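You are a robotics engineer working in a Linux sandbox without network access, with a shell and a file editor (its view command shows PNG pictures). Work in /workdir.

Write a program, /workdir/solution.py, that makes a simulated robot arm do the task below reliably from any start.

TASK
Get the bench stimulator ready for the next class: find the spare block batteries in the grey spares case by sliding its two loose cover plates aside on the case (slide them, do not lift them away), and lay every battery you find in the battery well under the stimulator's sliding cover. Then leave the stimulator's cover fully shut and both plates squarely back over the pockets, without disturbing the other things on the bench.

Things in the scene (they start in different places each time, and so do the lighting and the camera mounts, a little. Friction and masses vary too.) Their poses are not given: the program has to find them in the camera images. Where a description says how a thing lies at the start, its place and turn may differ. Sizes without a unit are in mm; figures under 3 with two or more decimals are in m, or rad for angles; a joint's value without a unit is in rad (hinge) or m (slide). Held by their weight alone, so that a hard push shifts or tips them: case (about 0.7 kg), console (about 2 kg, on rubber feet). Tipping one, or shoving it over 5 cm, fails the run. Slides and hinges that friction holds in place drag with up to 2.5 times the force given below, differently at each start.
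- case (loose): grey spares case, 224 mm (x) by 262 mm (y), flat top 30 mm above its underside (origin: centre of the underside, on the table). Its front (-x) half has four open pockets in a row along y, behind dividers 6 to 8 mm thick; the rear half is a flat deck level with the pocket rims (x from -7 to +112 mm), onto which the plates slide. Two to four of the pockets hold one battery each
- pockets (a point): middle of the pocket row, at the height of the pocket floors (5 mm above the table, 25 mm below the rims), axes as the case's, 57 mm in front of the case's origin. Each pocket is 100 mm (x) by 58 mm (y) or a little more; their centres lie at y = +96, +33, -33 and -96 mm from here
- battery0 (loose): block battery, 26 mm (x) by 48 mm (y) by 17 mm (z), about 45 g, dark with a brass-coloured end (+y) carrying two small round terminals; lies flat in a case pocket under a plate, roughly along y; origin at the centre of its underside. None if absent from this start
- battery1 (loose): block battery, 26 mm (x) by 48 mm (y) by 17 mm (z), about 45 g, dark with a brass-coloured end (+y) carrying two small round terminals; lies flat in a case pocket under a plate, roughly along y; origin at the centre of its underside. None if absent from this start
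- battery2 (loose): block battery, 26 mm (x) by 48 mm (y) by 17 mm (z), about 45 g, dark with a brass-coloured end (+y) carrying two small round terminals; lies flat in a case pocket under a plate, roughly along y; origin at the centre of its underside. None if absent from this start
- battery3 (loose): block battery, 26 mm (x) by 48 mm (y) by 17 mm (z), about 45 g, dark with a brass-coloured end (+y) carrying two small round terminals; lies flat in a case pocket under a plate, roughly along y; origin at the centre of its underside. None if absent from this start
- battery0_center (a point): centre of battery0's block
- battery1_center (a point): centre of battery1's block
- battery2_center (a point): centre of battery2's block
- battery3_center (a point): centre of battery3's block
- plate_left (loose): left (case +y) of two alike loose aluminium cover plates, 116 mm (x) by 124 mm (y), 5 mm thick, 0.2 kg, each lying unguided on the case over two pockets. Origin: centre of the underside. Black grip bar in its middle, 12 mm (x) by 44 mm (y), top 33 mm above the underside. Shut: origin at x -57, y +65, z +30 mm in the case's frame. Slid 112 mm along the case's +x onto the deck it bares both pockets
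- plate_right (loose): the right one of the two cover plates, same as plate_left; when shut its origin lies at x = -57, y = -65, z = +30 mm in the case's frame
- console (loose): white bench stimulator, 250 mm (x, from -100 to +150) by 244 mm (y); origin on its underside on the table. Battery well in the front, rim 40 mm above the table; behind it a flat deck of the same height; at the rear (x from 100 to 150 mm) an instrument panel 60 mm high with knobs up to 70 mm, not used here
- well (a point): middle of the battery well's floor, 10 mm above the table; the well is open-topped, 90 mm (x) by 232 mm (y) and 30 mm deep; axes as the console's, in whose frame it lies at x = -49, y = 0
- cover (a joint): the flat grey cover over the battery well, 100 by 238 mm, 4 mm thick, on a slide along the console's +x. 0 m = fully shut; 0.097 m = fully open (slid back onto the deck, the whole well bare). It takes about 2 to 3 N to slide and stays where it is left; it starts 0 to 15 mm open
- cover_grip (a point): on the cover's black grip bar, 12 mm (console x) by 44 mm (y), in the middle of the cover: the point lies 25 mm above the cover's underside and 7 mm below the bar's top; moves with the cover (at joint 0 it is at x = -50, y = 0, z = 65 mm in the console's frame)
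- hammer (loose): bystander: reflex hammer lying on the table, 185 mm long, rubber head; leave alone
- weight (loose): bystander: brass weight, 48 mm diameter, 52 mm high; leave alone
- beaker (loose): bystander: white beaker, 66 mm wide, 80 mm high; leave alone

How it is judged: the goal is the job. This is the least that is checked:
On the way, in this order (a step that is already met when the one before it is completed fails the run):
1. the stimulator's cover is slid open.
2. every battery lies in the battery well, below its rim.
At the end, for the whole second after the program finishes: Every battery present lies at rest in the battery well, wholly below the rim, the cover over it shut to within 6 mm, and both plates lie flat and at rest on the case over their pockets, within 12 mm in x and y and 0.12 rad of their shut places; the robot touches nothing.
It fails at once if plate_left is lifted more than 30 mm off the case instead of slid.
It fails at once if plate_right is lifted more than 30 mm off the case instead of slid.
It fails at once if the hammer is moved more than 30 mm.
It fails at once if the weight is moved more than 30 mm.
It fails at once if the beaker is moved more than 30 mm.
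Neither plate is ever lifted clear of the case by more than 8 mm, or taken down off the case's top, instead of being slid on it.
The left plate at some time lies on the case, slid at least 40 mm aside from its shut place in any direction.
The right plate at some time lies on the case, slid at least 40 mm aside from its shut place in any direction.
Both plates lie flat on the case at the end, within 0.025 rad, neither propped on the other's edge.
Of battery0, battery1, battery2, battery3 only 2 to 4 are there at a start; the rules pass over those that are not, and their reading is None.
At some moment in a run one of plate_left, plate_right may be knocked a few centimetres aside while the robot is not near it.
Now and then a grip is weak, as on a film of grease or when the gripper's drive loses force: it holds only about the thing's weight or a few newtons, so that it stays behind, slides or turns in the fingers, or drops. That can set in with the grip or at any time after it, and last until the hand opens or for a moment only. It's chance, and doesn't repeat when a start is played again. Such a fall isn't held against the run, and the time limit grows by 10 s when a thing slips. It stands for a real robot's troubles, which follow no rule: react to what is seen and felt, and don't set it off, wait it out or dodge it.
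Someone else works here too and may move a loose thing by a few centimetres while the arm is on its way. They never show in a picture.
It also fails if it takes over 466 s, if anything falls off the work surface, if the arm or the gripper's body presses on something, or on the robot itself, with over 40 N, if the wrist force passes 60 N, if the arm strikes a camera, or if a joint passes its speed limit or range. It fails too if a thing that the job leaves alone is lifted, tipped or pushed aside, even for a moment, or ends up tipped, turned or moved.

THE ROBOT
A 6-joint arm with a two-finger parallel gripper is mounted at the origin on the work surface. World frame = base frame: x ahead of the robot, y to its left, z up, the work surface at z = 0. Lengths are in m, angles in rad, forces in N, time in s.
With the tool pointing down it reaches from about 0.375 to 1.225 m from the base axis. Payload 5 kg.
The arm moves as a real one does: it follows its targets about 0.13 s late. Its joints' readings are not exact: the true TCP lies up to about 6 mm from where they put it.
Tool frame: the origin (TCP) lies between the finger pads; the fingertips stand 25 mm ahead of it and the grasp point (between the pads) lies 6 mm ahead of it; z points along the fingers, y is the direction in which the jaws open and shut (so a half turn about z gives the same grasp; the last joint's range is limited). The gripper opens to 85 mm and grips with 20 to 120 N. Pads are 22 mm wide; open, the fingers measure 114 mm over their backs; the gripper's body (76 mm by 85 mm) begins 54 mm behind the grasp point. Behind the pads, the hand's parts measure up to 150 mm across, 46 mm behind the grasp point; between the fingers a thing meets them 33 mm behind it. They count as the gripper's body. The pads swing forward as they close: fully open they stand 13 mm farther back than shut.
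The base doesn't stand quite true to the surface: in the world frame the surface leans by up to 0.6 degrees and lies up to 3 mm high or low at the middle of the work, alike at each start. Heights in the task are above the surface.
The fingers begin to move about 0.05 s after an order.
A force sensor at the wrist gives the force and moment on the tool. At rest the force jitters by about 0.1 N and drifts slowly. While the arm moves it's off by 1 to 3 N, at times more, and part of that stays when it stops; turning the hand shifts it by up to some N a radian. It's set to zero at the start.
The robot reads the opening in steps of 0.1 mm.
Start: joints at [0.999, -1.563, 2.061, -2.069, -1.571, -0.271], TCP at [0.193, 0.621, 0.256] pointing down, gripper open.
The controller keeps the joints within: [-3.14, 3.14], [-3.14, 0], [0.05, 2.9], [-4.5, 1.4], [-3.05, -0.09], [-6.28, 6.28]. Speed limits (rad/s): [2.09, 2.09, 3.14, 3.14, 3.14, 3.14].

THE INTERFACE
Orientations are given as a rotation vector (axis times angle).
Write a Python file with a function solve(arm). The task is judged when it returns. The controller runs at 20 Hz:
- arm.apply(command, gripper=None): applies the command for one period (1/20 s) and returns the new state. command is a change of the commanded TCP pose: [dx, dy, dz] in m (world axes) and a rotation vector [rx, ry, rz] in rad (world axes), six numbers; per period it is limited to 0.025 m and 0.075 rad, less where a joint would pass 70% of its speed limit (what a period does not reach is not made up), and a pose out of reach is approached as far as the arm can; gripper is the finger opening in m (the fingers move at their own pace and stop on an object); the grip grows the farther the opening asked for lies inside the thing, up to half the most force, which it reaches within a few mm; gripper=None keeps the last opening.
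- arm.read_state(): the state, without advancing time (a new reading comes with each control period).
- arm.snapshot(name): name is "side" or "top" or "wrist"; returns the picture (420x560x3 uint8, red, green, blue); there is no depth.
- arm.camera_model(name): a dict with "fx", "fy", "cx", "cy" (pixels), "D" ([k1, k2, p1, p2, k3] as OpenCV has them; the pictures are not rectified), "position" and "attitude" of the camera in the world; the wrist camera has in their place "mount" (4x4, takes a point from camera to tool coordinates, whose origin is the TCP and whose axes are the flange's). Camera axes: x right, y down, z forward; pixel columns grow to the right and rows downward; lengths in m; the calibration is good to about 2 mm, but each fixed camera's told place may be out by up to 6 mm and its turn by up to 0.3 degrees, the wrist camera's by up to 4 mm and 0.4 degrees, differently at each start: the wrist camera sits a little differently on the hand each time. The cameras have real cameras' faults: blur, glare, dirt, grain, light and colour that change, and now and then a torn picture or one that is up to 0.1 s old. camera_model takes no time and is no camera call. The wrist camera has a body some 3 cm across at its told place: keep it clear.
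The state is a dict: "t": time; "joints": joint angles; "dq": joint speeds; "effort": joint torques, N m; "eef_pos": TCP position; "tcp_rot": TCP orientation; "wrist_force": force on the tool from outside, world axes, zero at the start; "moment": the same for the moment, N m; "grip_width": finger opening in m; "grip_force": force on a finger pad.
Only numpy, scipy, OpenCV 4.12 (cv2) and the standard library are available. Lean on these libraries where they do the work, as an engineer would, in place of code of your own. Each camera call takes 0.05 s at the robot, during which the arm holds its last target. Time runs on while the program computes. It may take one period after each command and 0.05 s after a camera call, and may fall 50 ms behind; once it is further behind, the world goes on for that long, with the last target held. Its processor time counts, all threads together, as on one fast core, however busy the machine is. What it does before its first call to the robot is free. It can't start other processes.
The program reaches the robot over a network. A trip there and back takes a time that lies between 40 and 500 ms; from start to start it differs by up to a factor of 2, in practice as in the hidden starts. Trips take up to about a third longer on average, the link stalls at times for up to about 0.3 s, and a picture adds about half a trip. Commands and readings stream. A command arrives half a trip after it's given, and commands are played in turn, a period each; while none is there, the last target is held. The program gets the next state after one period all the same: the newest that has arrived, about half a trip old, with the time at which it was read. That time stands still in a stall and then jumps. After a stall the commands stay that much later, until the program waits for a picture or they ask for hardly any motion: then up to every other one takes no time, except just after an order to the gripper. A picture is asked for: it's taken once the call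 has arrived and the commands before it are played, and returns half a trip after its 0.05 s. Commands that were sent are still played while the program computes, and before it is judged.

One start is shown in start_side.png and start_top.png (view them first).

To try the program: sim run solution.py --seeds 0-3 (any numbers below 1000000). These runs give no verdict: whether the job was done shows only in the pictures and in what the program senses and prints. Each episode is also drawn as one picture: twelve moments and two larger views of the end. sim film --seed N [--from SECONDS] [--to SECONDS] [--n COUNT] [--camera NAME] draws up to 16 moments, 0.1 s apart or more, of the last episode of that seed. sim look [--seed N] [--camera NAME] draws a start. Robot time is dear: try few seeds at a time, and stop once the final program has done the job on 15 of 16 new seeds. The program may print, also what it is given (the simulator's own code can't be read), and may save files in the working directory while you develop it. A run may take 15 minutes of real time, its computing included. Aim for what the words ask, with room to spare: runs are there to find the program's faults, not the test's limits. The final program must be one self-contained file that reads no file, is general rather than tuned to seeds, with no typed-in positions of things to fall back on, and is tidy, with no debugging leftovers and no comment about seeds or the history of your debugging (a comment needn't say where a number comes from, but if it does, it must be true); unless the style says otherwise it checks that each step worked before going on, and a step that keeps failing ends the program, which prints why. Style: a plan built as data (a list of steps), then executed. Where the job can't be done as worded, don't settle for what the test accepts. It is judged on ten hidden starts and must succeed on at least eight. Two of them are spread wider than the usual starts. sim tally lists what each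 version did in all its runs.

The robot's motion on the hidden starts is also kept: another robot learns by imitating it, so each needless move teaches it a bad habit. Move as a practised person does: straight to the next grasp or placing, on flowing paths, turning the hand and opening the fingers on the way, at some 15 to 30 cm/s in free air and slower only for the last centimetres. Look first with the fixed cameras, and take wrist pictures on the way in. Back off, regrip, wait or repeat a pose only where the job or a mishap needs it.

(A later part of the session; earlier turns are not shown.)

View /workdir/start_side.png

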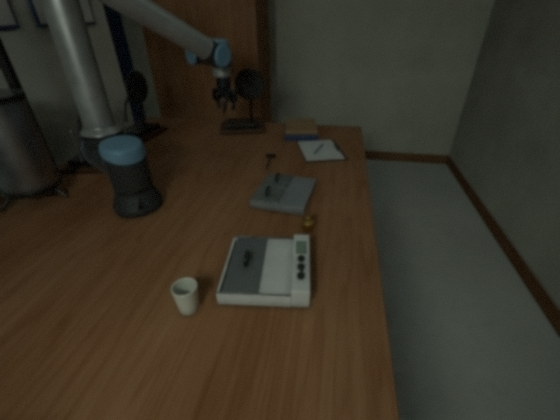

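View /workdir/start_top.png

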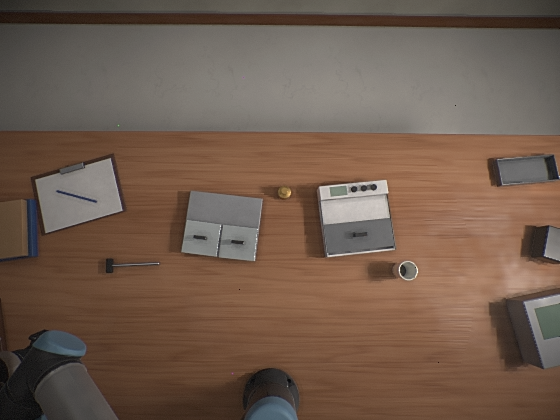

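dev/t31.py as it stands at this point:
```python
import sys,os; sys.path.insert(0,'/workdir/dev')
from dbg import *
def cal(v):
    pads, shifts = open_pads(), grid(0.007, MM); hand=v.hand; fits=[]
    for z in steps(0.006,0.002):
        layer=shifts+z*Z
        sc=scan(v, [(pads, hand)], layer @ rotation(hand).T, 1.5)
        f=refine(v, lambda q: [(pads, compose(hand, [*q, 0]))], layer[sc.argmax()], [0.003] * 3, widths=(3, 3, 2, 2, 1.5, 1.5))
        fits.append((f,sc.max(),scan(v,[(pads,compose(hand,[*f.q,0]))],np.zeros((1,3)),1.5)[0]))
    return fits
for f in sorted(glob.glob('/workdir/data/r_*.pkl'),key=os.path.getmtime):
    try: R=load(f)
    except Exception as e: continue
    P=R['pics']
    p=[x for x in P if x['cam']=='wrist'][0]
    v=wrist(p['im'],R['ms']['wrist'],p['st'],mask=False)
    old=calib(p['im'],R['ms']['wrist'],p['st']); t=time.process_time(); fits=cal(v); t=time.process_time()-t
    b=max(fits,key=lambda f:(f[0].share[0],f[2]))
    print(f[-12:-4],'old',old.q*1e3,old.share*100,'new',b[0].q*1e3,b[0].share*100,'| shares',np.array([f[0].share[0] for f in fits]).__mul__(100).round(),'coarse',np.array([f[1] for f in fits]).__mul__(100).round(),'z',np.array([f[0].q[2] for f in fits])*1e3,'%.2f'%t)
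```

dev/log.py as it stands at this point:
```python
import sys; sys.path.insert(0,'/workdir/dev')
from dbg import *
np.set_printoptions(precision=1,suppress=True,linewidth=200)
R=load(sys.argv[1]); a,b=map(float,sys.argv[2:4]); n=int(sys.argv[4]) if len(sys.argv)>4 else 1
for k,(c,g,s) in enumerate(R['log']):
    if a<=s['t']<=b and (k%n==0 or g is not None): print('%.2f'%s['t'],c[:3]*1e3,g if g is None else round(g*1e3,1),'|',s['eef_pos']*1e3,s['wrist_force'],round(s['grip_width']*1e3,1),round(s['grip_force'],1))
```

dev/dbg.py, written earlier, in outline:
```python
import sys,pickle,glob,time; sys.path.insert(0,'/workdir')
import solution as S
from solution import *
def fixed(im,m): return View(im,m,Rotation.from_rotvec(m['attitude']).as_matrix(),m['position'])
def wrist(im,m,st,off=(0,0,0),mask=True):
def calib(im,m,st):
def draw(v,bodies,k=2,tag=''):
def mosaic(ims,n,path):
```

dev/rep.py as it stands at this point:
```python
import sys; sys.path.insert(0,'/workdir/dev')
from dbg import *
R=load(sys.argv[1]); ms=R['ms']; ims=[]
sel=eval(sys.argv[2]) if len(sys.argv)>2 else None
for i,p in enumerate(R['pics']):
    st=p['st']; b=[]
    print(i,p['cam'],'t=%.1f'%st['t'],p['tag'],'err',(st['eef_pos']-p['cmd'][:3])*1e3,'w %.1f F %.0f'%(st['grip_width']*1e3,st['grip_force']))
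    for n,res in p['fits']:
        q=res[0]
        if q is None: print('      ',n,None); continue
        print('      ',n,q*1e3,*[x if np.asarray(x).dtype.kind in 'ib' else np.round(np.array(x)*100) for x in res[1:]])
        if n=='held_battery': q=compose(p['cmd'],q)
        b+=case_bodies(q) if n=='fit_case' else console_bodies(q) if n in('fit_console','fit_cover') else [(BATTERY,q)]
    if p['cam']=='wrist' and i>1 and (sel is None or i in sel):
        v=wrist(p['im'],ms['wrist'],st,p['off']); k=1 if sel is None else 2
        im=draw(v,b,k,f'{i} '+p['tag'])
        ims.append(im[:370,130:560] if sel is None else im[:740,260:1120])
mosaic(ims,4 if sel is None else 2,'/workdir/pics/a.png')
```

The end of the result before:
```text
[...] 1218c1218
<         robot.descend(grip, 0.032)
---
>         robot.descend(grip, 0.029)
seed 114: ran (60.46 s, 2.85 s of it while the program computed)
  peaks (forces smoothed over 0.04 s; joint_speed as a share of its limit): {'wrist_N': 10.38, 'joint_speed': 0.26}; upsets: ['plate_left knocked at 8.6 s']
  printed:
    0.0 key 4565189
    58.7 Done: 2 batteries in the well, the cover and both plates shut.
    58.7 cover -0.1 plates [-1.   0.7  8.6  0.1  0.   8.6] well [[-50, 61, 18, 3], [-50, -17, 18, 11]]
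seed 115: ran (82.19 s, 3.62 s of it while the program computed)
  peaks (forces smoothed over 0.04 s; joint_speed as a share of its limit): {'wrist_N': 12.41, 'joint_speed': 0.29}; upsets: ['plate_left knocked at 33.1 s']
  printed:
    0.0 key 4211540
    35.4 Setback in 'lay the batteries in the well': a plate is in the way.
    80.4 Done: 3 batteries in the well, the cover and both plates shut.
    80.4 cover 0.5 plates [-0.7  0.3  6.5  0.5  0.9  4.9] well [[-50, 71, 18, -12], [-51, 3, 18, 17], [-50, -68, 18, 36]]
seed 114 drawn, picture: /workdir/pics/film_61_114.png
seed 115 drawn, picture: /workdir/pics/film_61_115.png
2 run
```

```bash
cd /workdir && python3 dev/t31.py | tail -2; cat dev/verify.py; python3 dev/verify.py 114:60.4 115:82.1
```

View /workdir/pics/a.png

```text
_4565189 old [ 0.6 -0.6 -3. ] [100.] new [ 0.6 -0.6 -3.1] [100.] | shares [100. 100. 100. 100.  75.  75.  78.] coarse [50. 56. 55. 47. 44. 47. 44.] z [-3.3 -3.2 -3.1 -3.   3.   3.1  3.2] 0.04
_4211540 old [-2.8  6.7  1.3] [78.4] new [ 0.4  2.  -5. ] [100.] | shares [100. 100. 100.  78.  78.  78.  84.] coarse [72. 73. 64. 60. 61. 57. 51.] z [-5.  -5.  -4.9  1.3  1.4  2.3  2.4] 0.04
import sys,subprocess,cv2,numpy as np
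ims=[]
for a in sys.argv[1:]:
    s,T=a.split(':'); T=float(T)
    out=subprocess.run(f'sim film --seed {s} --from {T-21.5:.1f} --to {T-.1:.1f} --n 12 --camera wrist',shell=True,capture_output=True,text=True).stdout
    im=cv2.imread(out.split('picture:')[1].strip()); h,w=im.shape[0]//3,im.shape[1]//4
    t=[im[r*h:(r+1)*h,c*w:(c+1)*w][:int(h*.8),int(w*.1):int(w*.9)] for r in range(3) for c in range(4)]
    im=np.vstack([np.hstack(t[i:i+4]) for i in (0,4,8)]); im=cv2.convertScaleAbs(im,alpha=min(1.8,240/np.percentile(im,98)))
    im=cv2.copyMakeBorder(im,22,0,0,8,cv2.BORDER_CONSTANT); cv2.putText(im,'seed '+s,(4,16),0,.6,(0,255,255),2); ims.append(im)
if len(ims)%2: ims.append(ims[0]*0)
cv2.imwrite('/workdir/pics/a.png',np.vstack([np.hstack(ims[i:i+2]) for i in range(0,len(ims),2)]))
```

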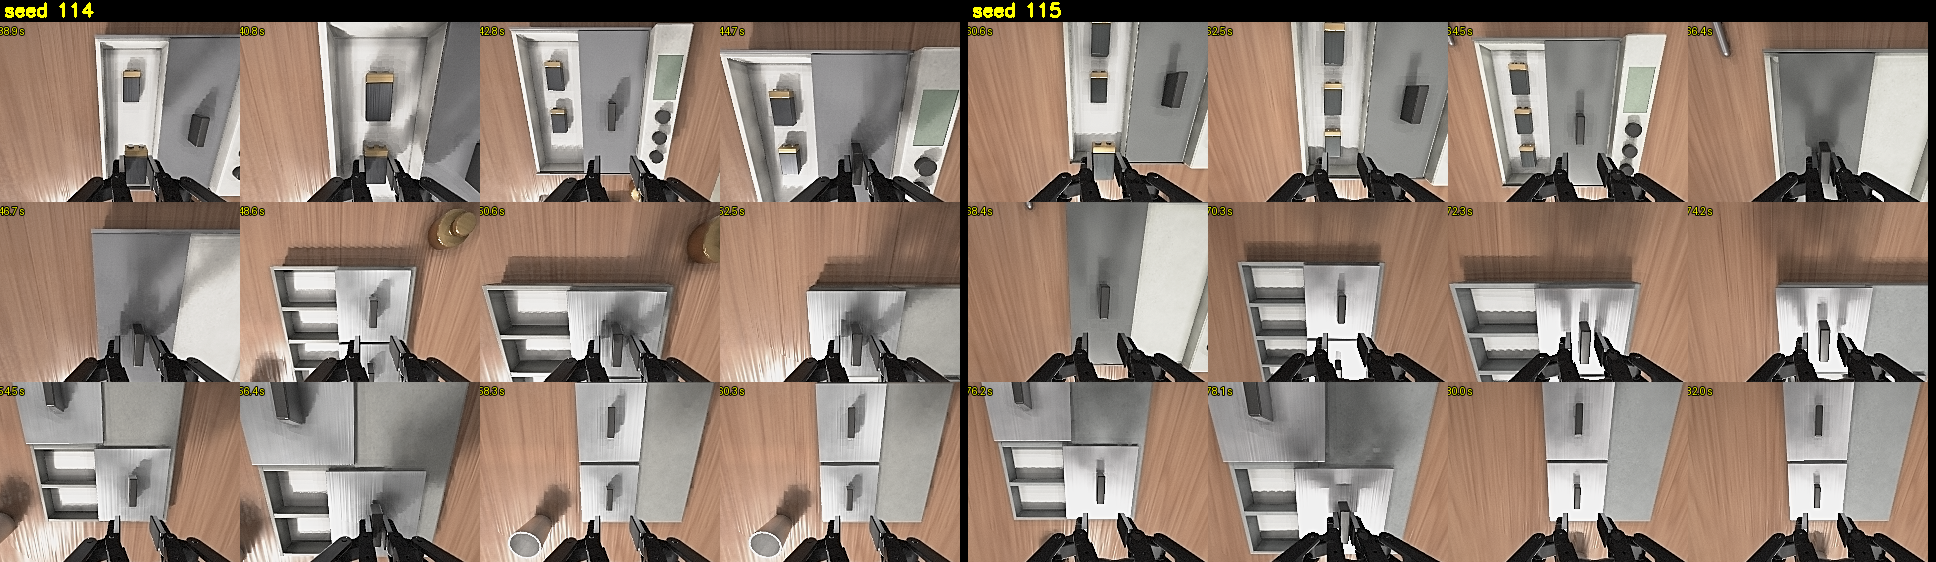

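```bash
cd /workdir && sim tally | tail -45; ls -t pics | head -20
```

View /workdir/pics/part_25_114.png

View /workdir/pics/part_21_114.png

```text
versions 1-8: 19 runs
version 9, dev/w.py: 2 runs, on seeds 15-16; peak wrist force 13 N, highest fall 10 mm, largest shift of a thing to be left alone 0 mm
version 10, dev/w.py: 4 runs, on seeds 17-20; peak wrist force 8 N, highest fall 2 mm, largest shift of a thing to be left alone 0 mm
version 11, dev/w.py: 4 runs, on seeds 17,21-23; peak wrist force 8 N, highest fall 0 mm, largest shift of a thing to be left alone 0 mm
version 12, dev/w.py: 4 runs, on seeds 24-27; peak wrist force 12 N, highest fall 0 mm, largest shift of a thing to be left alone 0 mm
version 13, dev/w.py: 3 runs, on seeds 28-30; peak wrist force 13 N, highest fall 67 mm, largest shift of a thing to be left alone 0 mm
version 14, dev/w.py: 1 runs, on seeds 28; peak wrist force 10 N, highest fall 0 mm, largest shift of a thing to be left alone 0 mm
version 15, dev/w.py: 2 runs, on seeds 30-31; peak wrist force 14 N, highest fall 67 mm, largest shift of a thing to be left alone 0 mm
version 16, dev/w.py: 1 runs, on seeds 28; peak wrist force 10 N, highest fall 0 mm, largest shift of a thing to be left alone 0 mm
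version 17, dev/w.py: 2 runs, on seeds 31-32; peak wrist force 16 N, highest fall 70 mm, largest shift of a thing to be left alone 0 mm
version 18, solution.py: 16 runs, on seeds 100-115; peak wrist force 68 N, highest fall 3 mm, largest shift of a thing to be left alone 0 mm
version 19, dev/w.py: 1 runs, on seeds 115; peak wrist force 68 N, highest fall 0 mm, largest shift of a thing to be left alone 0 mm
version 20, dev/w.py: 2 runs, on seeds 114-115; peak wrist force 12 N, highest fall 1 mm, largest shift of a thing to be left alone 0 mm
The program as it stands hasn't run.
a.png
part_27_115.png
part_26_114.png
film_61_115.png
film_61_114.png
part_25_114.png
part_24_115.png
film_59_115.png
part_23_115.png
part_22_115.png
part_21_114.png
part_20_113.png
part_19_112.png
film_58_115.png
film_58_114.png
film_58_113.png
film_58_112.png
part_18_111.png
part_17_110.png
part_16_109.png
```

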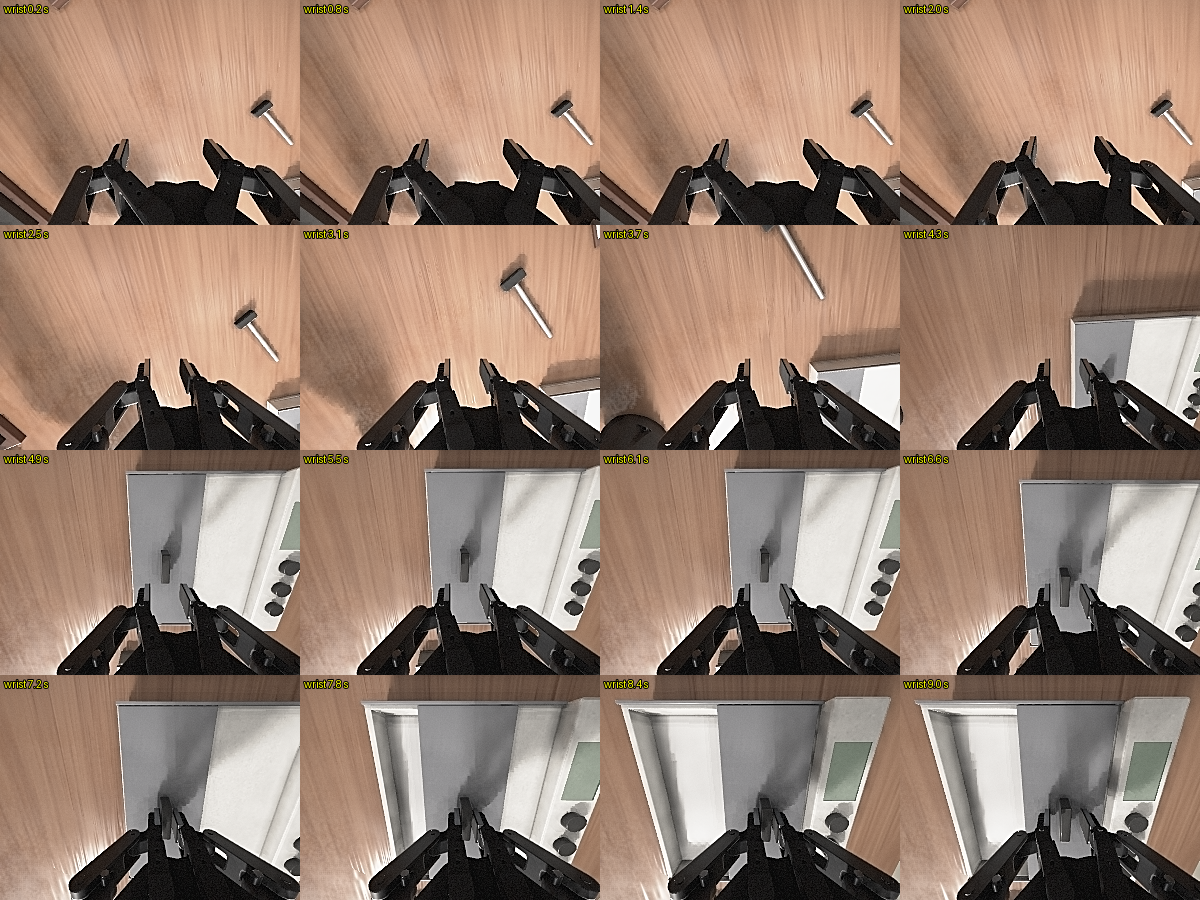

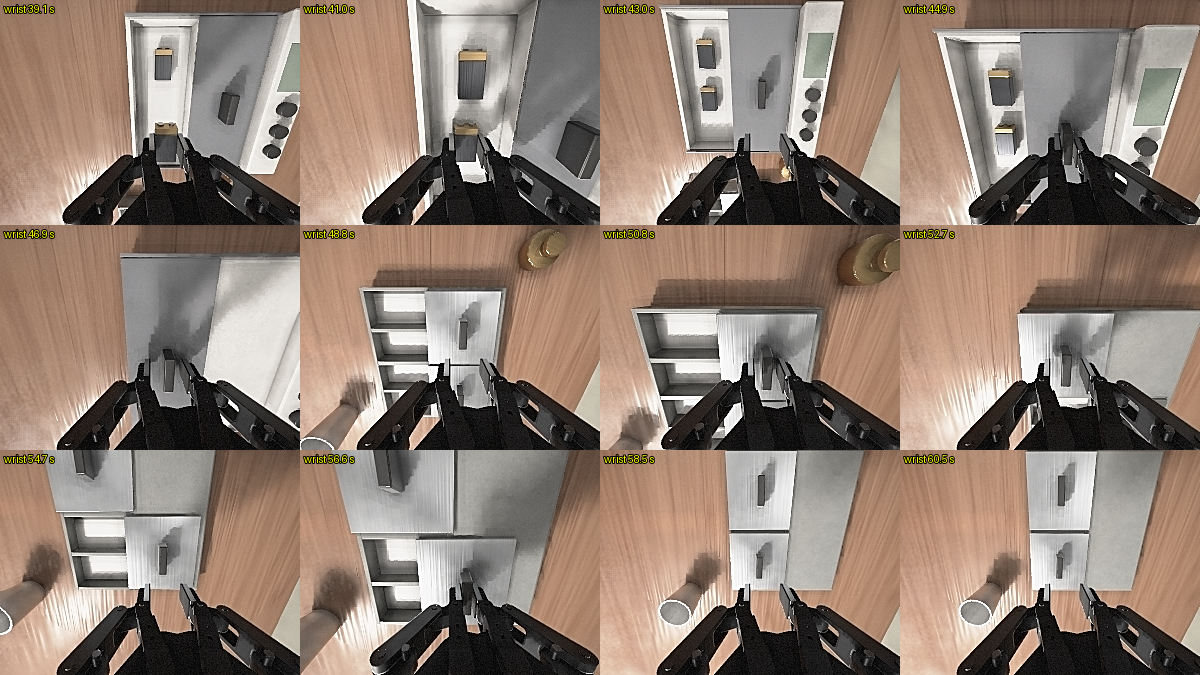

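```bash
cd /workdir && python3 - <<'E'
import cv2,numpy as np
def tile(f,r,c):
    im=cv2.imread(f); h,w=225,300
    return im[r*h:(r+1)*h,c*w:(c+1)*w]
a=tile('pics/part_21_114.png',2,3); b=tile('pics/part_26_114.png',2,3)
A,B=[cv2.resize(cv2.cvtColor(x,6),None,fx=4,fy=4,interpolation=2) for x in (a,b)]
for name,(x,y,w,h) in dict(beaker=(25,135,55,45),bar=(148,20,28,42),bar2=(148,95,28,40),finger=(125,130,30,40)).items():
    T=A[4*y:4*(y+h),4*x:4*(x+w)]; S=B[4*y-40:4*(y+h)+40,4*x-40:4*(x+w)+40]
    m=cv2.matchTemplate(S,T,cv2.TM_CCOEFF_NORMED); j=np.unravel_index(m.argmax(),m.shape)
    print(name,(np.array(j[::-1])-40)/4,m.max().round(3))
E
python3 dev/log.py 4565189 6.8 9.2 2 | cut -c1-110; python3 dev/log.py 4565189 44 46.6 2 | cut -c1-110
```

```text
beaker [0. 0.] 0.984
bar [ 0.   -0.25] 0.991
bar2 [0.25 0.  ] 0.985
finger [0. 0.] 1.0
6.81 [ 1.5  0.  -0. ] None | [589.5  79.2  88.2] [-0.6  0.3 -0.9] 36.0 0.0
6.91 [ 5.2  0.  -0.2] None | [589.4  79.2  85.7] [-0.1 -0.  -0.3] 36.0 0.0
7.02 [ 6.5  0.  -0.2] None | [589.5  79.2  85.2] [-0.2  0.2 -0.2] 25.2 0.0
7.09 [ 6.5  0.  -0.2] None | [589.5  79.2  85.1] [-0.2  0.2 -0.2] 14.8 0.0
7.18 [ 6.5  0.  -0.2] None | [589.6  79.2  85.1] [-0.1  0.1 -0. ] 14.0 0.0
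7.30 [ 6.5  0.  -0.2] None | [589.8  79.2  85.1] [-0.4  0.4  0. ] 14.0 0.0
7.40 [ 6.5  0.  -0.2] None | [592.4  79.2  84.9] [-5.1  0.4  3. ] 14.0 2.0
7.46 [ 5.   0.  -0.2] None | [596.4  79.3  84.7] [-4.8  0.7  2.6] 14.0 2.0
7.49 [ 2.7  0.  -0.1] None | [599.6  79.3  84.6] [-4.9  0.3  3.1] 14.0 2.0
7.59 [ 0.8  0.  -0. ] None | [611.2  79.3  84.4] [-4.6  0.8  3.8] 14.0 2.1
7.78 [0. 0. 0.] None | [634.7  79.4  83.6] [-5.1 -0.3  3.4] 14.0 2.1
7.89 [0. 0. 0.] 36.0 | [649.9  79.5  83.2] [-4.7 -0.8  2.9] 14.0 2.1
7.99 [0. 0. 0.] None | [662.6  79.5  82.9] [-2.9  0.1  2.2] 14.0 2.0
8.06 [0. 0. 0.] None | [668.2  79.5  82.7] [-4.3 -0.2  3.4] 14.0 2.0
8.97 [0.  0.  0.4] None | [684.9  79.6  82.1] [-0.4  0.5 -0.3] 36.0 0.0
9.07 [0.  0.  3.4] None | [684.9  79.6  82.1] [-0.3  0.3 -0.4] 36.0 0.0
9.14 [-0.  -0.   7.7] None | [684.9  79.6  82.1] [-0.4  0.3 -0.3] 36.0 0.0
44.08 [-0.4 -0.  -0. ] None | [683.7  80.   88.3] [-0.1  0.3 -0.5] 36.0 0.0
44.17 [-3.4 -0.  -0.1] None | [683.7  80.   86.3] [-0.3  0.2 -0.3] 36.0 0.0
44.21 [-6.2 -0.  -0.2] None | [683.7  80.   86. ] [-0.2 -0.1 -0.3] 36.0 0.0
44.29 [-6.5 -0.  -0.2] None | [683.8  80.   85.8] [-0.1  0.2 -0.4] 31.2 0.0
44.47 [-6.5 -0.  -0.2] None | [683.8  80.   85.8] [-0.2  0.1 -0.1] 14.0 0.0
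44.57 [-6.5 -0.  -0.2] None | [683.8  80.   85.8] [ 0.   0.1 -0.2] 14.0 0.0
44.67 [-6.5 -0.  -0.2] None | [682.6  79.9  85.8] [ 0.6  0.4 -0.4] 14.0 0.0
44.77 [-6.4 -0.  -0.2] None | [676.9  79.9  85.7] [ 5.2  1.1 -2.3] 14.0 2.0
44.88 [-4.5 -0.  -0.1] None | [666.5  79.8  85.6] [4.6 1.  0.6] 14.0 2.1
44.96 [-2.4 -0.  -0.1] None | [658.2  79.8  85.5] [4.9 0.9 2.7] 14.0 2.0
45.06 [-0.5 -0.  -0. ] None | [648.1  79.7  85.3] [4.7 1.  3.4] 14.0 2.1
45.12 [0. 0. 0.] None | [641.1  79.6  85.1] [4.7 0.1 3.5] 14.0 2.1
45.17 [0. 0. 0.] 36.0 | [633.7  79.5  84.9] [5.2 0.6 2.6] 14.0 2.1
45.27 [0. 0. 0.] None | [620.8  79.4  84.5] [ 4.7 -0.1  4.2] 14.0 2.1
45.39 [0. 0. 0.] None | [605.9  79.3  84. ] [ 4.1 -0.3  3.2] 14.0 2.0
46.22 [0.  0.  0.4] None | [584.3  79.3  82.8] [ 0.1  0.3 -0.2] 36.0 0.0
46.32 [0.  0.  3.4] None | [584.3  79.3  82.8] [-0.   0.3 -0.1] 36.0 0.0
46.50 [ 0.  -0.   7.6] None | [584.3  79.3  82.8] [ 0.1  0.2 -0. ] 36.0 0.0
46.60 [ 0.7 -3.5  7.4] None | [584.3  79.3  82.8] [ 0.2  0.3 -0.1] 36.0 0.0
```

```bash
cd /workdir && cp data/r_4565189.pkl data/old/r_4565189_new.pkl && cat dev/v18.py dev/wrap.py > dev/w.py && sim run dev/w.py --seeds 114 && python3 - <<'E'
import sys; sys.path.insert(0,'/workdir/dev')
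from dbg import *
R=load(4565189)
for c,g,s in R['log']:
    if np.linalg.norm(s['wrist_force'])>8: print('%.2f'%s['t'],s['eef_pos']*1e3,s['wrist_force'],round(s['grip_width']*1e3,1),round(s['grip_force'],1))
E
```

View /workdir/pics/film_58_114.png

```text
seed 114: ran (73.22 s, 4.1 s of it while the program computed)
  peaks (forces smoothed over 0.04 s; joint_speed as a share of its limit): {'wrist_N': 10.25, 'joint_speed': 0.26}; upsets: ['plate_left knocked at 8.6 s']
  printed:
    0.0 key 4565189
    37.4 Setback in 'lay the batteries in the well': the fingers lost their hold.
    43.6 Setback in 'lay the batteries in the well': the fingers lost their hold.
    71.4 Done: 2 batteries in the well, the cover and both plates shut.
    71.4 cover -0.3 plates [-0.6  0.6  8.5  1.   0.4  8.1] well [[-50, 59, 18, 9], [-50, -19, 18, 25]]
seed 114 drawn, picture: /workdir/pics/film_62_114.png
1 run
14.89 [ 627.3 -230.2   70.9] [-2.2  0.9  9.1] 11.7 19.8
14.92 [ 630.6 -230.    70.9] [-2.2  0.7  8.9] 11.7 19.9
14.93 [ 632.7 -229.9   70.9] [-1.3  0.7  8. ] 11.7 19.9
14.98 [ 639.  -229.5   70.9] [-1.5 -0.3  9.2] 11.7 19.9
15.03 [ 644.6 -229.2   71. ] [-1.6 -0.2  9.1] 11.7 19.9
15.08 [ 649. -229.   71.] [-1.4 -0.1  9.4] 11.7 19.9
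15.18 [ 653.4 -228.7   71. ] [-1.9  0.   9.7] 11.7 19.9
15.22 [ 654.4 -228.6   71. ] [-1.7 -0.1  9.9] 11.7 20.0
42.72 [ 560.4 -263.7   37.2] [-3.3  4.1 24.1] 25.3 22.0
42.75 [ 560.7 -264.    37.5] [0.5 1.2 7.9] 24.3 60.2
```

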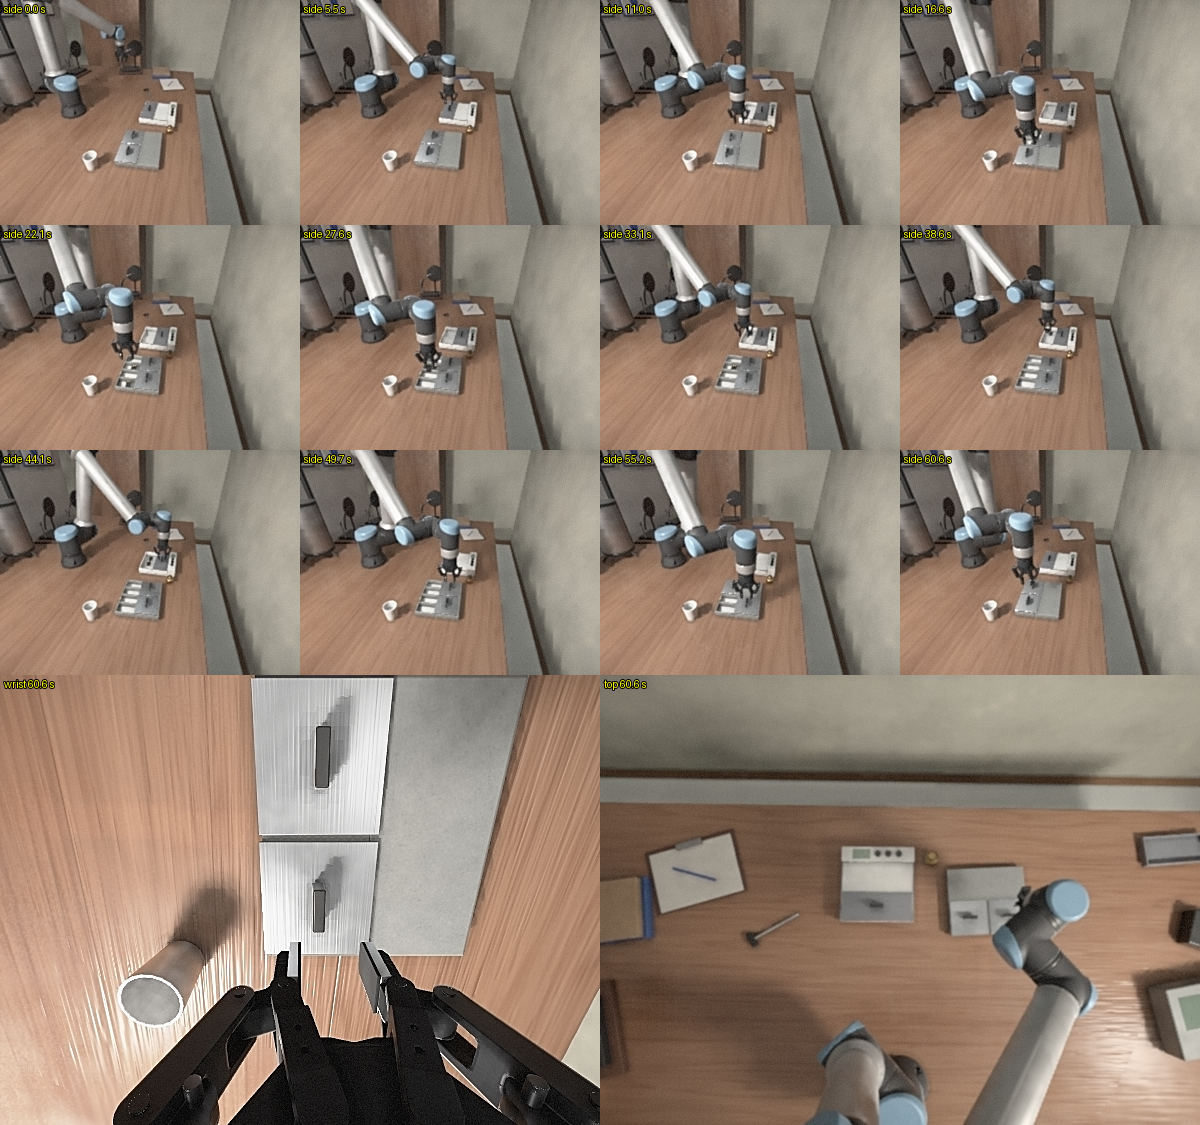

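```bash
cd /workdir && python3 dev/log.py 4565189 35.9 37.6 | cut -c1-110; echo; python3 dev/log.py 4565189 42.3 43.8 | cut -c1-110; python3 dev/rep.py 4565189 | sed -n 1,70p; sim film --seed 114 --from 35.8 --to 44 --n 16 --camera wrist
```

```text
35.92 [0. 0. 0.] 12.0 | [ 561.3 -266.1   78.6] [-0.6  1.1 -0.3] 36.0 0.0
35.98 [0. 0. 0.] None | [ 561.2 -265.2   71.1] [-0.3  1.  -0.7] 36.0 0.0
36.03 [0. 0. 0.] None | [ 561.1 -264.7   62.9] [-1.2  0.5 -1.4] 36.0 0.0
36.08 [0. 0. 0.] None | [ 561.  -264.5   56.9] [-0.7  0.2 -1.1] 36.0 0.0
36.13 [0. 0. 0.] None | [ 560.9 -264.4   52.1] [-0.2  0.6 -1.8] 36.0 0.0
36.18 [0. 0. 0.] None | [ 560.9 -264.3   48.3] [-0.2  0.5 -1.3] 36.0 0.0
36.21 [0.  0.  0.4] None | [ 560.9 -264.3   46.5] [-0.4  1.  -1.1] 36.0 0.0
36.26 [0.  0.  1.5] None | [ 560.9 -264.3   43.4] [ 0.3  0.9 -0.5] 36.0 0.0
36.31 [0.  0.  3.4] None | [ 560.9 -264.3   40.8] [-0.4  0.5 -0.1] 36.0 0.0
36.36 [0.  0.  5.5] None | [ 560.9 -264.3   39. ] [-0.4  0.2 -0.1] 36.0 0.0
36.46 [0.  0.  7.1] None | [ 560.9 -264.3   37.3] [-0.2  0.3 -0.4] 33.6 0.0
36.51 [0.  0.  7.9] None | [ 561.  -264.3   37.1] [1.5 0.3 0.6] 26.5 0.3
36.56 [0. 0. 8.] None | [ 561.3 -264.6   37.4] [-0.7  0.6  3.9] 24.3 59.6
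36.60 [0. 0. 8.] None | [ 561.3 -264.6   37.4] [-0.8  1.   6.9] 24.3 59.8
36.65 [0.  0.2 8. ] None | [ 561.3 -264.6   37.4] [-1.   1.1  7.1] 24.3 59.8
36.70 [0.1 0.9 7.9] None | [ 561.3 -264.6   37.3] [ 0.  -0.1  3.6] 24.3 59.6
36.76 [0.2 1.9 7.8] None | [ 561.2 -264.6   37.3] [ 0.   0.  -0.2] 25.3 28.7
36.81 [0.3 3.1 7.4] None | [ 561.  -264.4   37.4] [ 0.2  0.5 -1.1] 25.8 7.0
36.86 [0.4 4.6 6.7] None | [ 560.9 -264.3   38.3] [-0.1  0.2 -1.4] 25.9 4.0
36.91 [0.6 6.7 6. ] None | [ 560.8 -264.3   40.4] [-0.   0.7 -1.7] 25.9 3.5
36.94 [0.8 9.4 4.8] None | [ 560.8 -264.3   42.6] [-1.1  1.2 -0. ] 25.9 3.1
36.99 [ 1.  12.   2.9] None | [ 561.  -264.4   45.4] [-1.   0.5 -0.7] 25.9 2.6
37.04 [ 1.1 13.5  0.7] None | [ 560.9 -264.3   48.6] [-0.5 -0.3 -2.4] 25.9 1.7
37.09 [ 1.2 13.9  0. ] None | [ 560.8 -264.3   53.8] [ 0.1  0.7 -0.9] 21.6 0.0
37.15 [ 1.2 13.9  0. ] None | [ 560.9 -264.3   61.6] [-0.9  1.1 -1.5] 13.0 0.0
37.20 [ 1.2 13.9  0. ] None | [ 561.  -264.4   69.1] [0.3 0.2 0.9] 12.1 0.0
37.25 [ 0.9 11.2  0. ] None | [ 561.  -264.3   76.9] [ 0.4 -0.2 -0.1] 12.0 0.0
37.31 [0.7 8.4 0. ] None | [ 561.2 -263.9   86.2] [ 0.3  0.1 -0.1] 12.0 0.0
37.36 [0.5 5.6 0. ] None | [ 561.3 -262.7   94. ] [ 0.7  0.  -0.3] 12.0 0.0
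37.41 [0.2 2.8 0. ] None | [ 561.5 -260.7  101.7] [-0.6 -0.7  0.8] 12.0 0.0
37.46 [-0.  -0.4 -0. ] 44.0 | [ 561.8 -257.4  108.9] [ 0.4 -0.6 -0.2] 12.0 0.0
37.48 [-0.1 -1.5 -0. ] None | [ 562.  -255.2  112.4] [ 0.3 -1.3 -0.3] 12.0 0.0
37.53 [-0.2 -3.3 -0. ] None | [ 562.6 -249.3  118.7] [ 0.2 -1.1  0.6] 12.0 0.0
37.58 [-0.4 -5.5 -0.1] None | [ 563.4 -241.2  123.9] [-0.1 -0.6  0.8] 12.0 0.0

42.34 [0. 0. 0.] None | [ 560.4 -263.7   51.9] [ 0.4 -0.2 -0.8] 36.0 0.0
42.42 [0. 0. 0.] None | [ 560.4 -263.7   45.8] [ 0.4  0.4 -0.1] 36.0 0.0
42.48 [0.  0.  0.4] None | [ 560.4 -263.7   42.8] [ 0.5  0.4 -0.5] 36.0 0.0
42.52 [0.  0.  1.5] None | [ 560.4 -263.7   40.4] [-0.2  0.1 -0.6] 36.0 0.0
42.57 [0.  0.  3.4] None | [ 560.3 -263.7   38.9] [ 0.2  0.1 -0.5] 36.0 0.0
42.62 [0.  0.  5.5] None | [ 560.3 -263.7   37.9] [-0.2  0.5 -0.5] 36.0 0.0
42.67 [0.  0.  7.1] None | [ 560.4 -263.7   37.4] [-0.1  0.2 -0.1] 32.4 0.0
42.72 [0.  0.  7.9] None | [ 560.4 -263.7   37.2] [-3.3  4.1 24.1] 25.3 22.0
42.75 [0. 0. 8.] None | [ 560.7 -264.    37.5] [0.5 1.2 7.9] 24.3 60.2
42.76 [0. 0. 8.] None | [ 560.7 -264.    37.4] [-0.4  0.7  4.1] 24.3 59.7
42.81 [0.  0.2 8. ] None | [ 560.7 -264.    37.4] [-0.8  1.2  7.5] 24.3 59.9
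42.86 [0.1 0.9 7.9] None | [ 560.7 -264.    37.4] [-1.   1.1  7.5] 24.3 59.9
42.91 [0.2 1.9 7.8] None | [ 560.7 -264.    37.4] [0.1 0.1 4.3] 24.3 59.7
42.94 [0.3 3.1 7.4] None | [ 560.7 -264.    37.4] [-0.3  0.4  5. ] 24.3 59.8
42.99 [0.4 4.6 6.7] None | [ 560.6 -263.9   37.2] [ 0.1  0.2 -0.7] 25.8 8.5
43.04 [0.6 6.7 6. ] None | [ 560.4 -263.8   37.3] [-0.   0.2 -0.9] 25.9 3.2
43.09 [0.8 9.4 4.8] None | [ 560.4 -263.7   37.9] [-0.1  0.3 -1.4] 25.9 2.5
43.22 [ 1.  12.   2.9] None | [ 560.2 -263.6   45.1] [-0.3  0.7 -1.1] 25.9 1.8
43.27 [ 1.2 13.5  0.7] None | [ 560.3 -263.6   50.8] [-0.4  1.3 -1.6] 25.8 0.3
43.34 [ 1.2 13.9  0. ] None | [ 560.4 -263.7   61.4] [ 0.6  0.3 -0.9] 14.8 0.0
43.39 [ 1.2 13.9  0. ] None | [ 560.4 -263.8   69.1] [-0.3 -0.5 -1. ] 12.1 0.0
43.44 [ 1.  11.1  0. ] None | [ 560.5 -263.7   77. ] [ 0.  -0.7 -0.6] 12.0 0.0
43.48 [0.7 8.4 0. ] None | [ 560.6 -263.4   83.6] [ 0.6  0.  -0.6] 12.0 0.0
43.52 [0.5 5.6 0. ] None | [ 560.6 -262.9   88.9] [ 0.3  0.1 -0.8] 12.0 0.0
43.57 [0.2 2.8 0. ] None | [ 560.8 -261.6   96.7] [ 0.1  0.2 -0.7] 12.0 0.0
43.62 [-0.  -0.4 -0. ] 44.0 | [ 561.  -259.1  104.2] [ 0.2  0.3 -0.3] 12.0 0.0
43.67 [-0.1 -1.5 -0. ] None | [ 561.5 -254.6  112.4] [ 0.5 -0.8 -0.4] 12.0 0.0
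43.73 [-0.2 -3.3 -0. ] None | [ 562.  -248.7  118.7] [-1.  -1.2  0.2] 12.0 0.0
43.77 [-0.3 -5.5 -0.1] None | [ 562.8 -240.5  123.9] [-0.3 -0.9  0.1] 12.0 0.0
0 top t=0.5 find the case and the stimulator err [ 0. -0. -0.] w 85.4 F 0
1 wrist t=1.4 find the case and the stimulator err [-0. -0. -0.] w 85.4 F 0
2 wrist t=5.3 open the cover err [-0. -0. -0.] w 36.0 F 0
       fit_cover [636.9  79.3   5.8   4.6   2.6] [94. 91.] [87 65]
       fit_console [636.9  79.3   5.8   4.6   2.6] [94. 91.] [87 65]
3 wrist t=8.9 open the cover err [ 0. -0. -0.] w 36.0 F 0
       fit_cover [636.9  79.9   6.    5.9  96.8] [95. 68.] [103  57]
4 wrist t=11.7 slide the left plate aside err [ 0.  0. -0.] w 36.0 F 0
       fit_case [ 612.6 -294.8    4.4   59.8  -67.6   43.9   62.8  -57.5  -65.4    4.4] [97. 87. 12.] [98 77 16]
5 wrist t=17.2 slide the right plate aside err [ 0. -0. -0.] w 36.0 F 0
       fit_case [ 611.7 -294.9    4.6   62.6   44.7   64.     0.3  -58.7  -79.2   60.2] [91. 74. 90.] [123  47  78]
       battery_at [ 560.  -265.2   18.1  -40.3   -0.     0. ] 41.0 90.0
6 wrist t=22.3 lay the batteries in the well err [ 0. -0. -0.] w 44.1 F 0
       fit_case [ 611.6 -293.6    5.1   60.7   45.3   63.6   -1.2   43.1  -64.8   -1. ] [91. 99. 83.] [206  74  82]
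       battery_at [ 566.9 -391.5   18.6  155.3    0.    -0. ] 46.0 90.0
       battery_at [ 560.3 -263.8   18.6  -45.6   -0.     0. ] 45.0 76.0
7 wrist t=24.3 lay the batteries in the well err [-0. -0. -0.] w 44.1 F 0
       fit_case [ 612.3 -294.4    4.7   61.6   44.7   63.6   -0.5   43.3  -65.1    1.8] [94. 76. 77.] [174  33  88]
       battery_at [ 567.4 -392.3   18.2  156.1   -0.     0. ] 45.0 98.0
       battery_at [ 560.2 -264.7   18.2  -45.3   -0.    -0. ] 43.0 93.0
8 wrist t=29.9 lay the batteries in the well err [-0.  0. -0.] w 25.3 F 25
       fit_cover [636.5  79.8   6.5   0.6  98.1] [83. 84.] [84 37]
       fit_console [636.5  79.8   6.5   0.6  98.1] [83. 84.] [84 37]
       held_battery [  0.   0. -19.   0.  -0.   0.] False
9 wrist t=34.4 lay the batteries in the well err [-0.  0. -0.] w 44.1 F 0
       fit_case [ 612.7 -294.2    4.6   60.9   44.8   63.3   -3.3   42.7  -64.9    1.2] [90. 98. 74.] [189  88  39]
       battery_at [ 561.  -264.4   18.1  -55.2    0.     0. ] 40.0 89.0
10 wrist t=39.2 lay the batteries in the well err [-0. -0. -0.] w 44.1 F 0
       fit_case [ 612.7 -294.3    4.6   62.1   44.8   63.2   -4.8   42.6  -64.7   -0.8] [90. 99. 69.] [189  88  39]
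       battery_at [ 560.4 -264.5   18.1  -63.8    0.     0. ] 40.0 86.0
11 wrist t=40.7 lay the batteries in the well err [-0. -0. -0.] w 44.1 F 0
       fit_case [ 612.7 -293.7    4.6   61.5   44.8   63.1   -4.1   42.7  -64.8    1.5] [91. 97. 69.] [189  88  39]
       battery_at [ 560.4 -263.8   18.1  -61.7   -0.     0. ] 42.0 89.0
12 wrist t=45.4 lay the batteries in the well err [ 0.  0. -0.] w 44.1 F 0
       fit_case [ 612.7 -294.1    4.6   60.6   44.8   63.4   -1.6   42.8  -64.4    0.8] [91. 97. 72.] [189  88  39]
       battery_at [ 559.9 -263.9   18.1  -71.7   -0.     0. ] 41.0 84.0
13 wrist t=46.8 lay the batteries in the well err [-0. -0. -0.] w 44.1 F 0
       fit_case [ 612.7 -293.7    4.6   61.    44.8   63.2   -4.6   42.6  -64.8   -1.3] [92. 98. 69.] [189  88  39]
       battery_at [ 559.8 -263.7   18.1  -72.5    0.     0. ] 40.0 87.0
14 wrist t=51.6 lay the batteries in the well err [-0.  0. -0.] w 25.3 F 26
       fit_cover [636.5  80.    6.1   4.1  98.1] [97. 71.] [93 70]
       fit_console [636.5  80.    6.1   4.1  98.1] [97. 71.] [93 70]
       battery_at [587.4 141.   24.6  -4.1  -0.    0. ] 57.0 90.0
       held_battery [  0.   0. -19.  -0.   0.   0.] False
15 wrist t=54.9 shut the cover err [-0. -0. -0.] w 36.0 F 0
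       fit_cover [636.6  81.5   6.4  -0.7  97. ] [98. 56.] [101  71]
       fit_console [636.6  81.5   6.4  -0.7  97. ] [98. 56.] [101  71]
       battery_at [586.5 140.4  24.8   8.5  -0.   -0. ] 60.0 98.0
       battery_at [586.4  62.1  24.8  24.5   0.1  -0. ] 49.0 85.0
16 wrist t=58.7 shut the cover err [-0. -0. -0.] w 36.0 F 0
       fit_cover [636.6  79.5   6.3   0.7  -0.3] [92. 75.] [25 57]
17 wrist t=61.6 slide the left plate back err [-0. -0. -0.] w 36.0 F 0
       fit_case [ 613.3 -293.6    4.9   61.4   45.1   63.     1.6   43.7  -64.9    3.2] [96. 82. 93.] [182  80  15]
18 wrist t=66.7 slide the right plate back err [-0.  0. -0.] w 36.0 F 0
       fit_case [ 613.3 -294.4    4.7   61.5  -56.8   65.6    9.6   43.6  -65.     2.5] [99. 79. 81.] [144  47  79]
19 wrist t=71.4 check the plates err [-0. -0. -0.] w 36.0 F 0
       fit_case [ 613.1 -293.7    4.1   56.   -57.6   65.6    8.5  -56.   -64.6    8.1] [100.  94.  88.] [67 72 80]
picture: /workdir/pics/part_28_114.png
```

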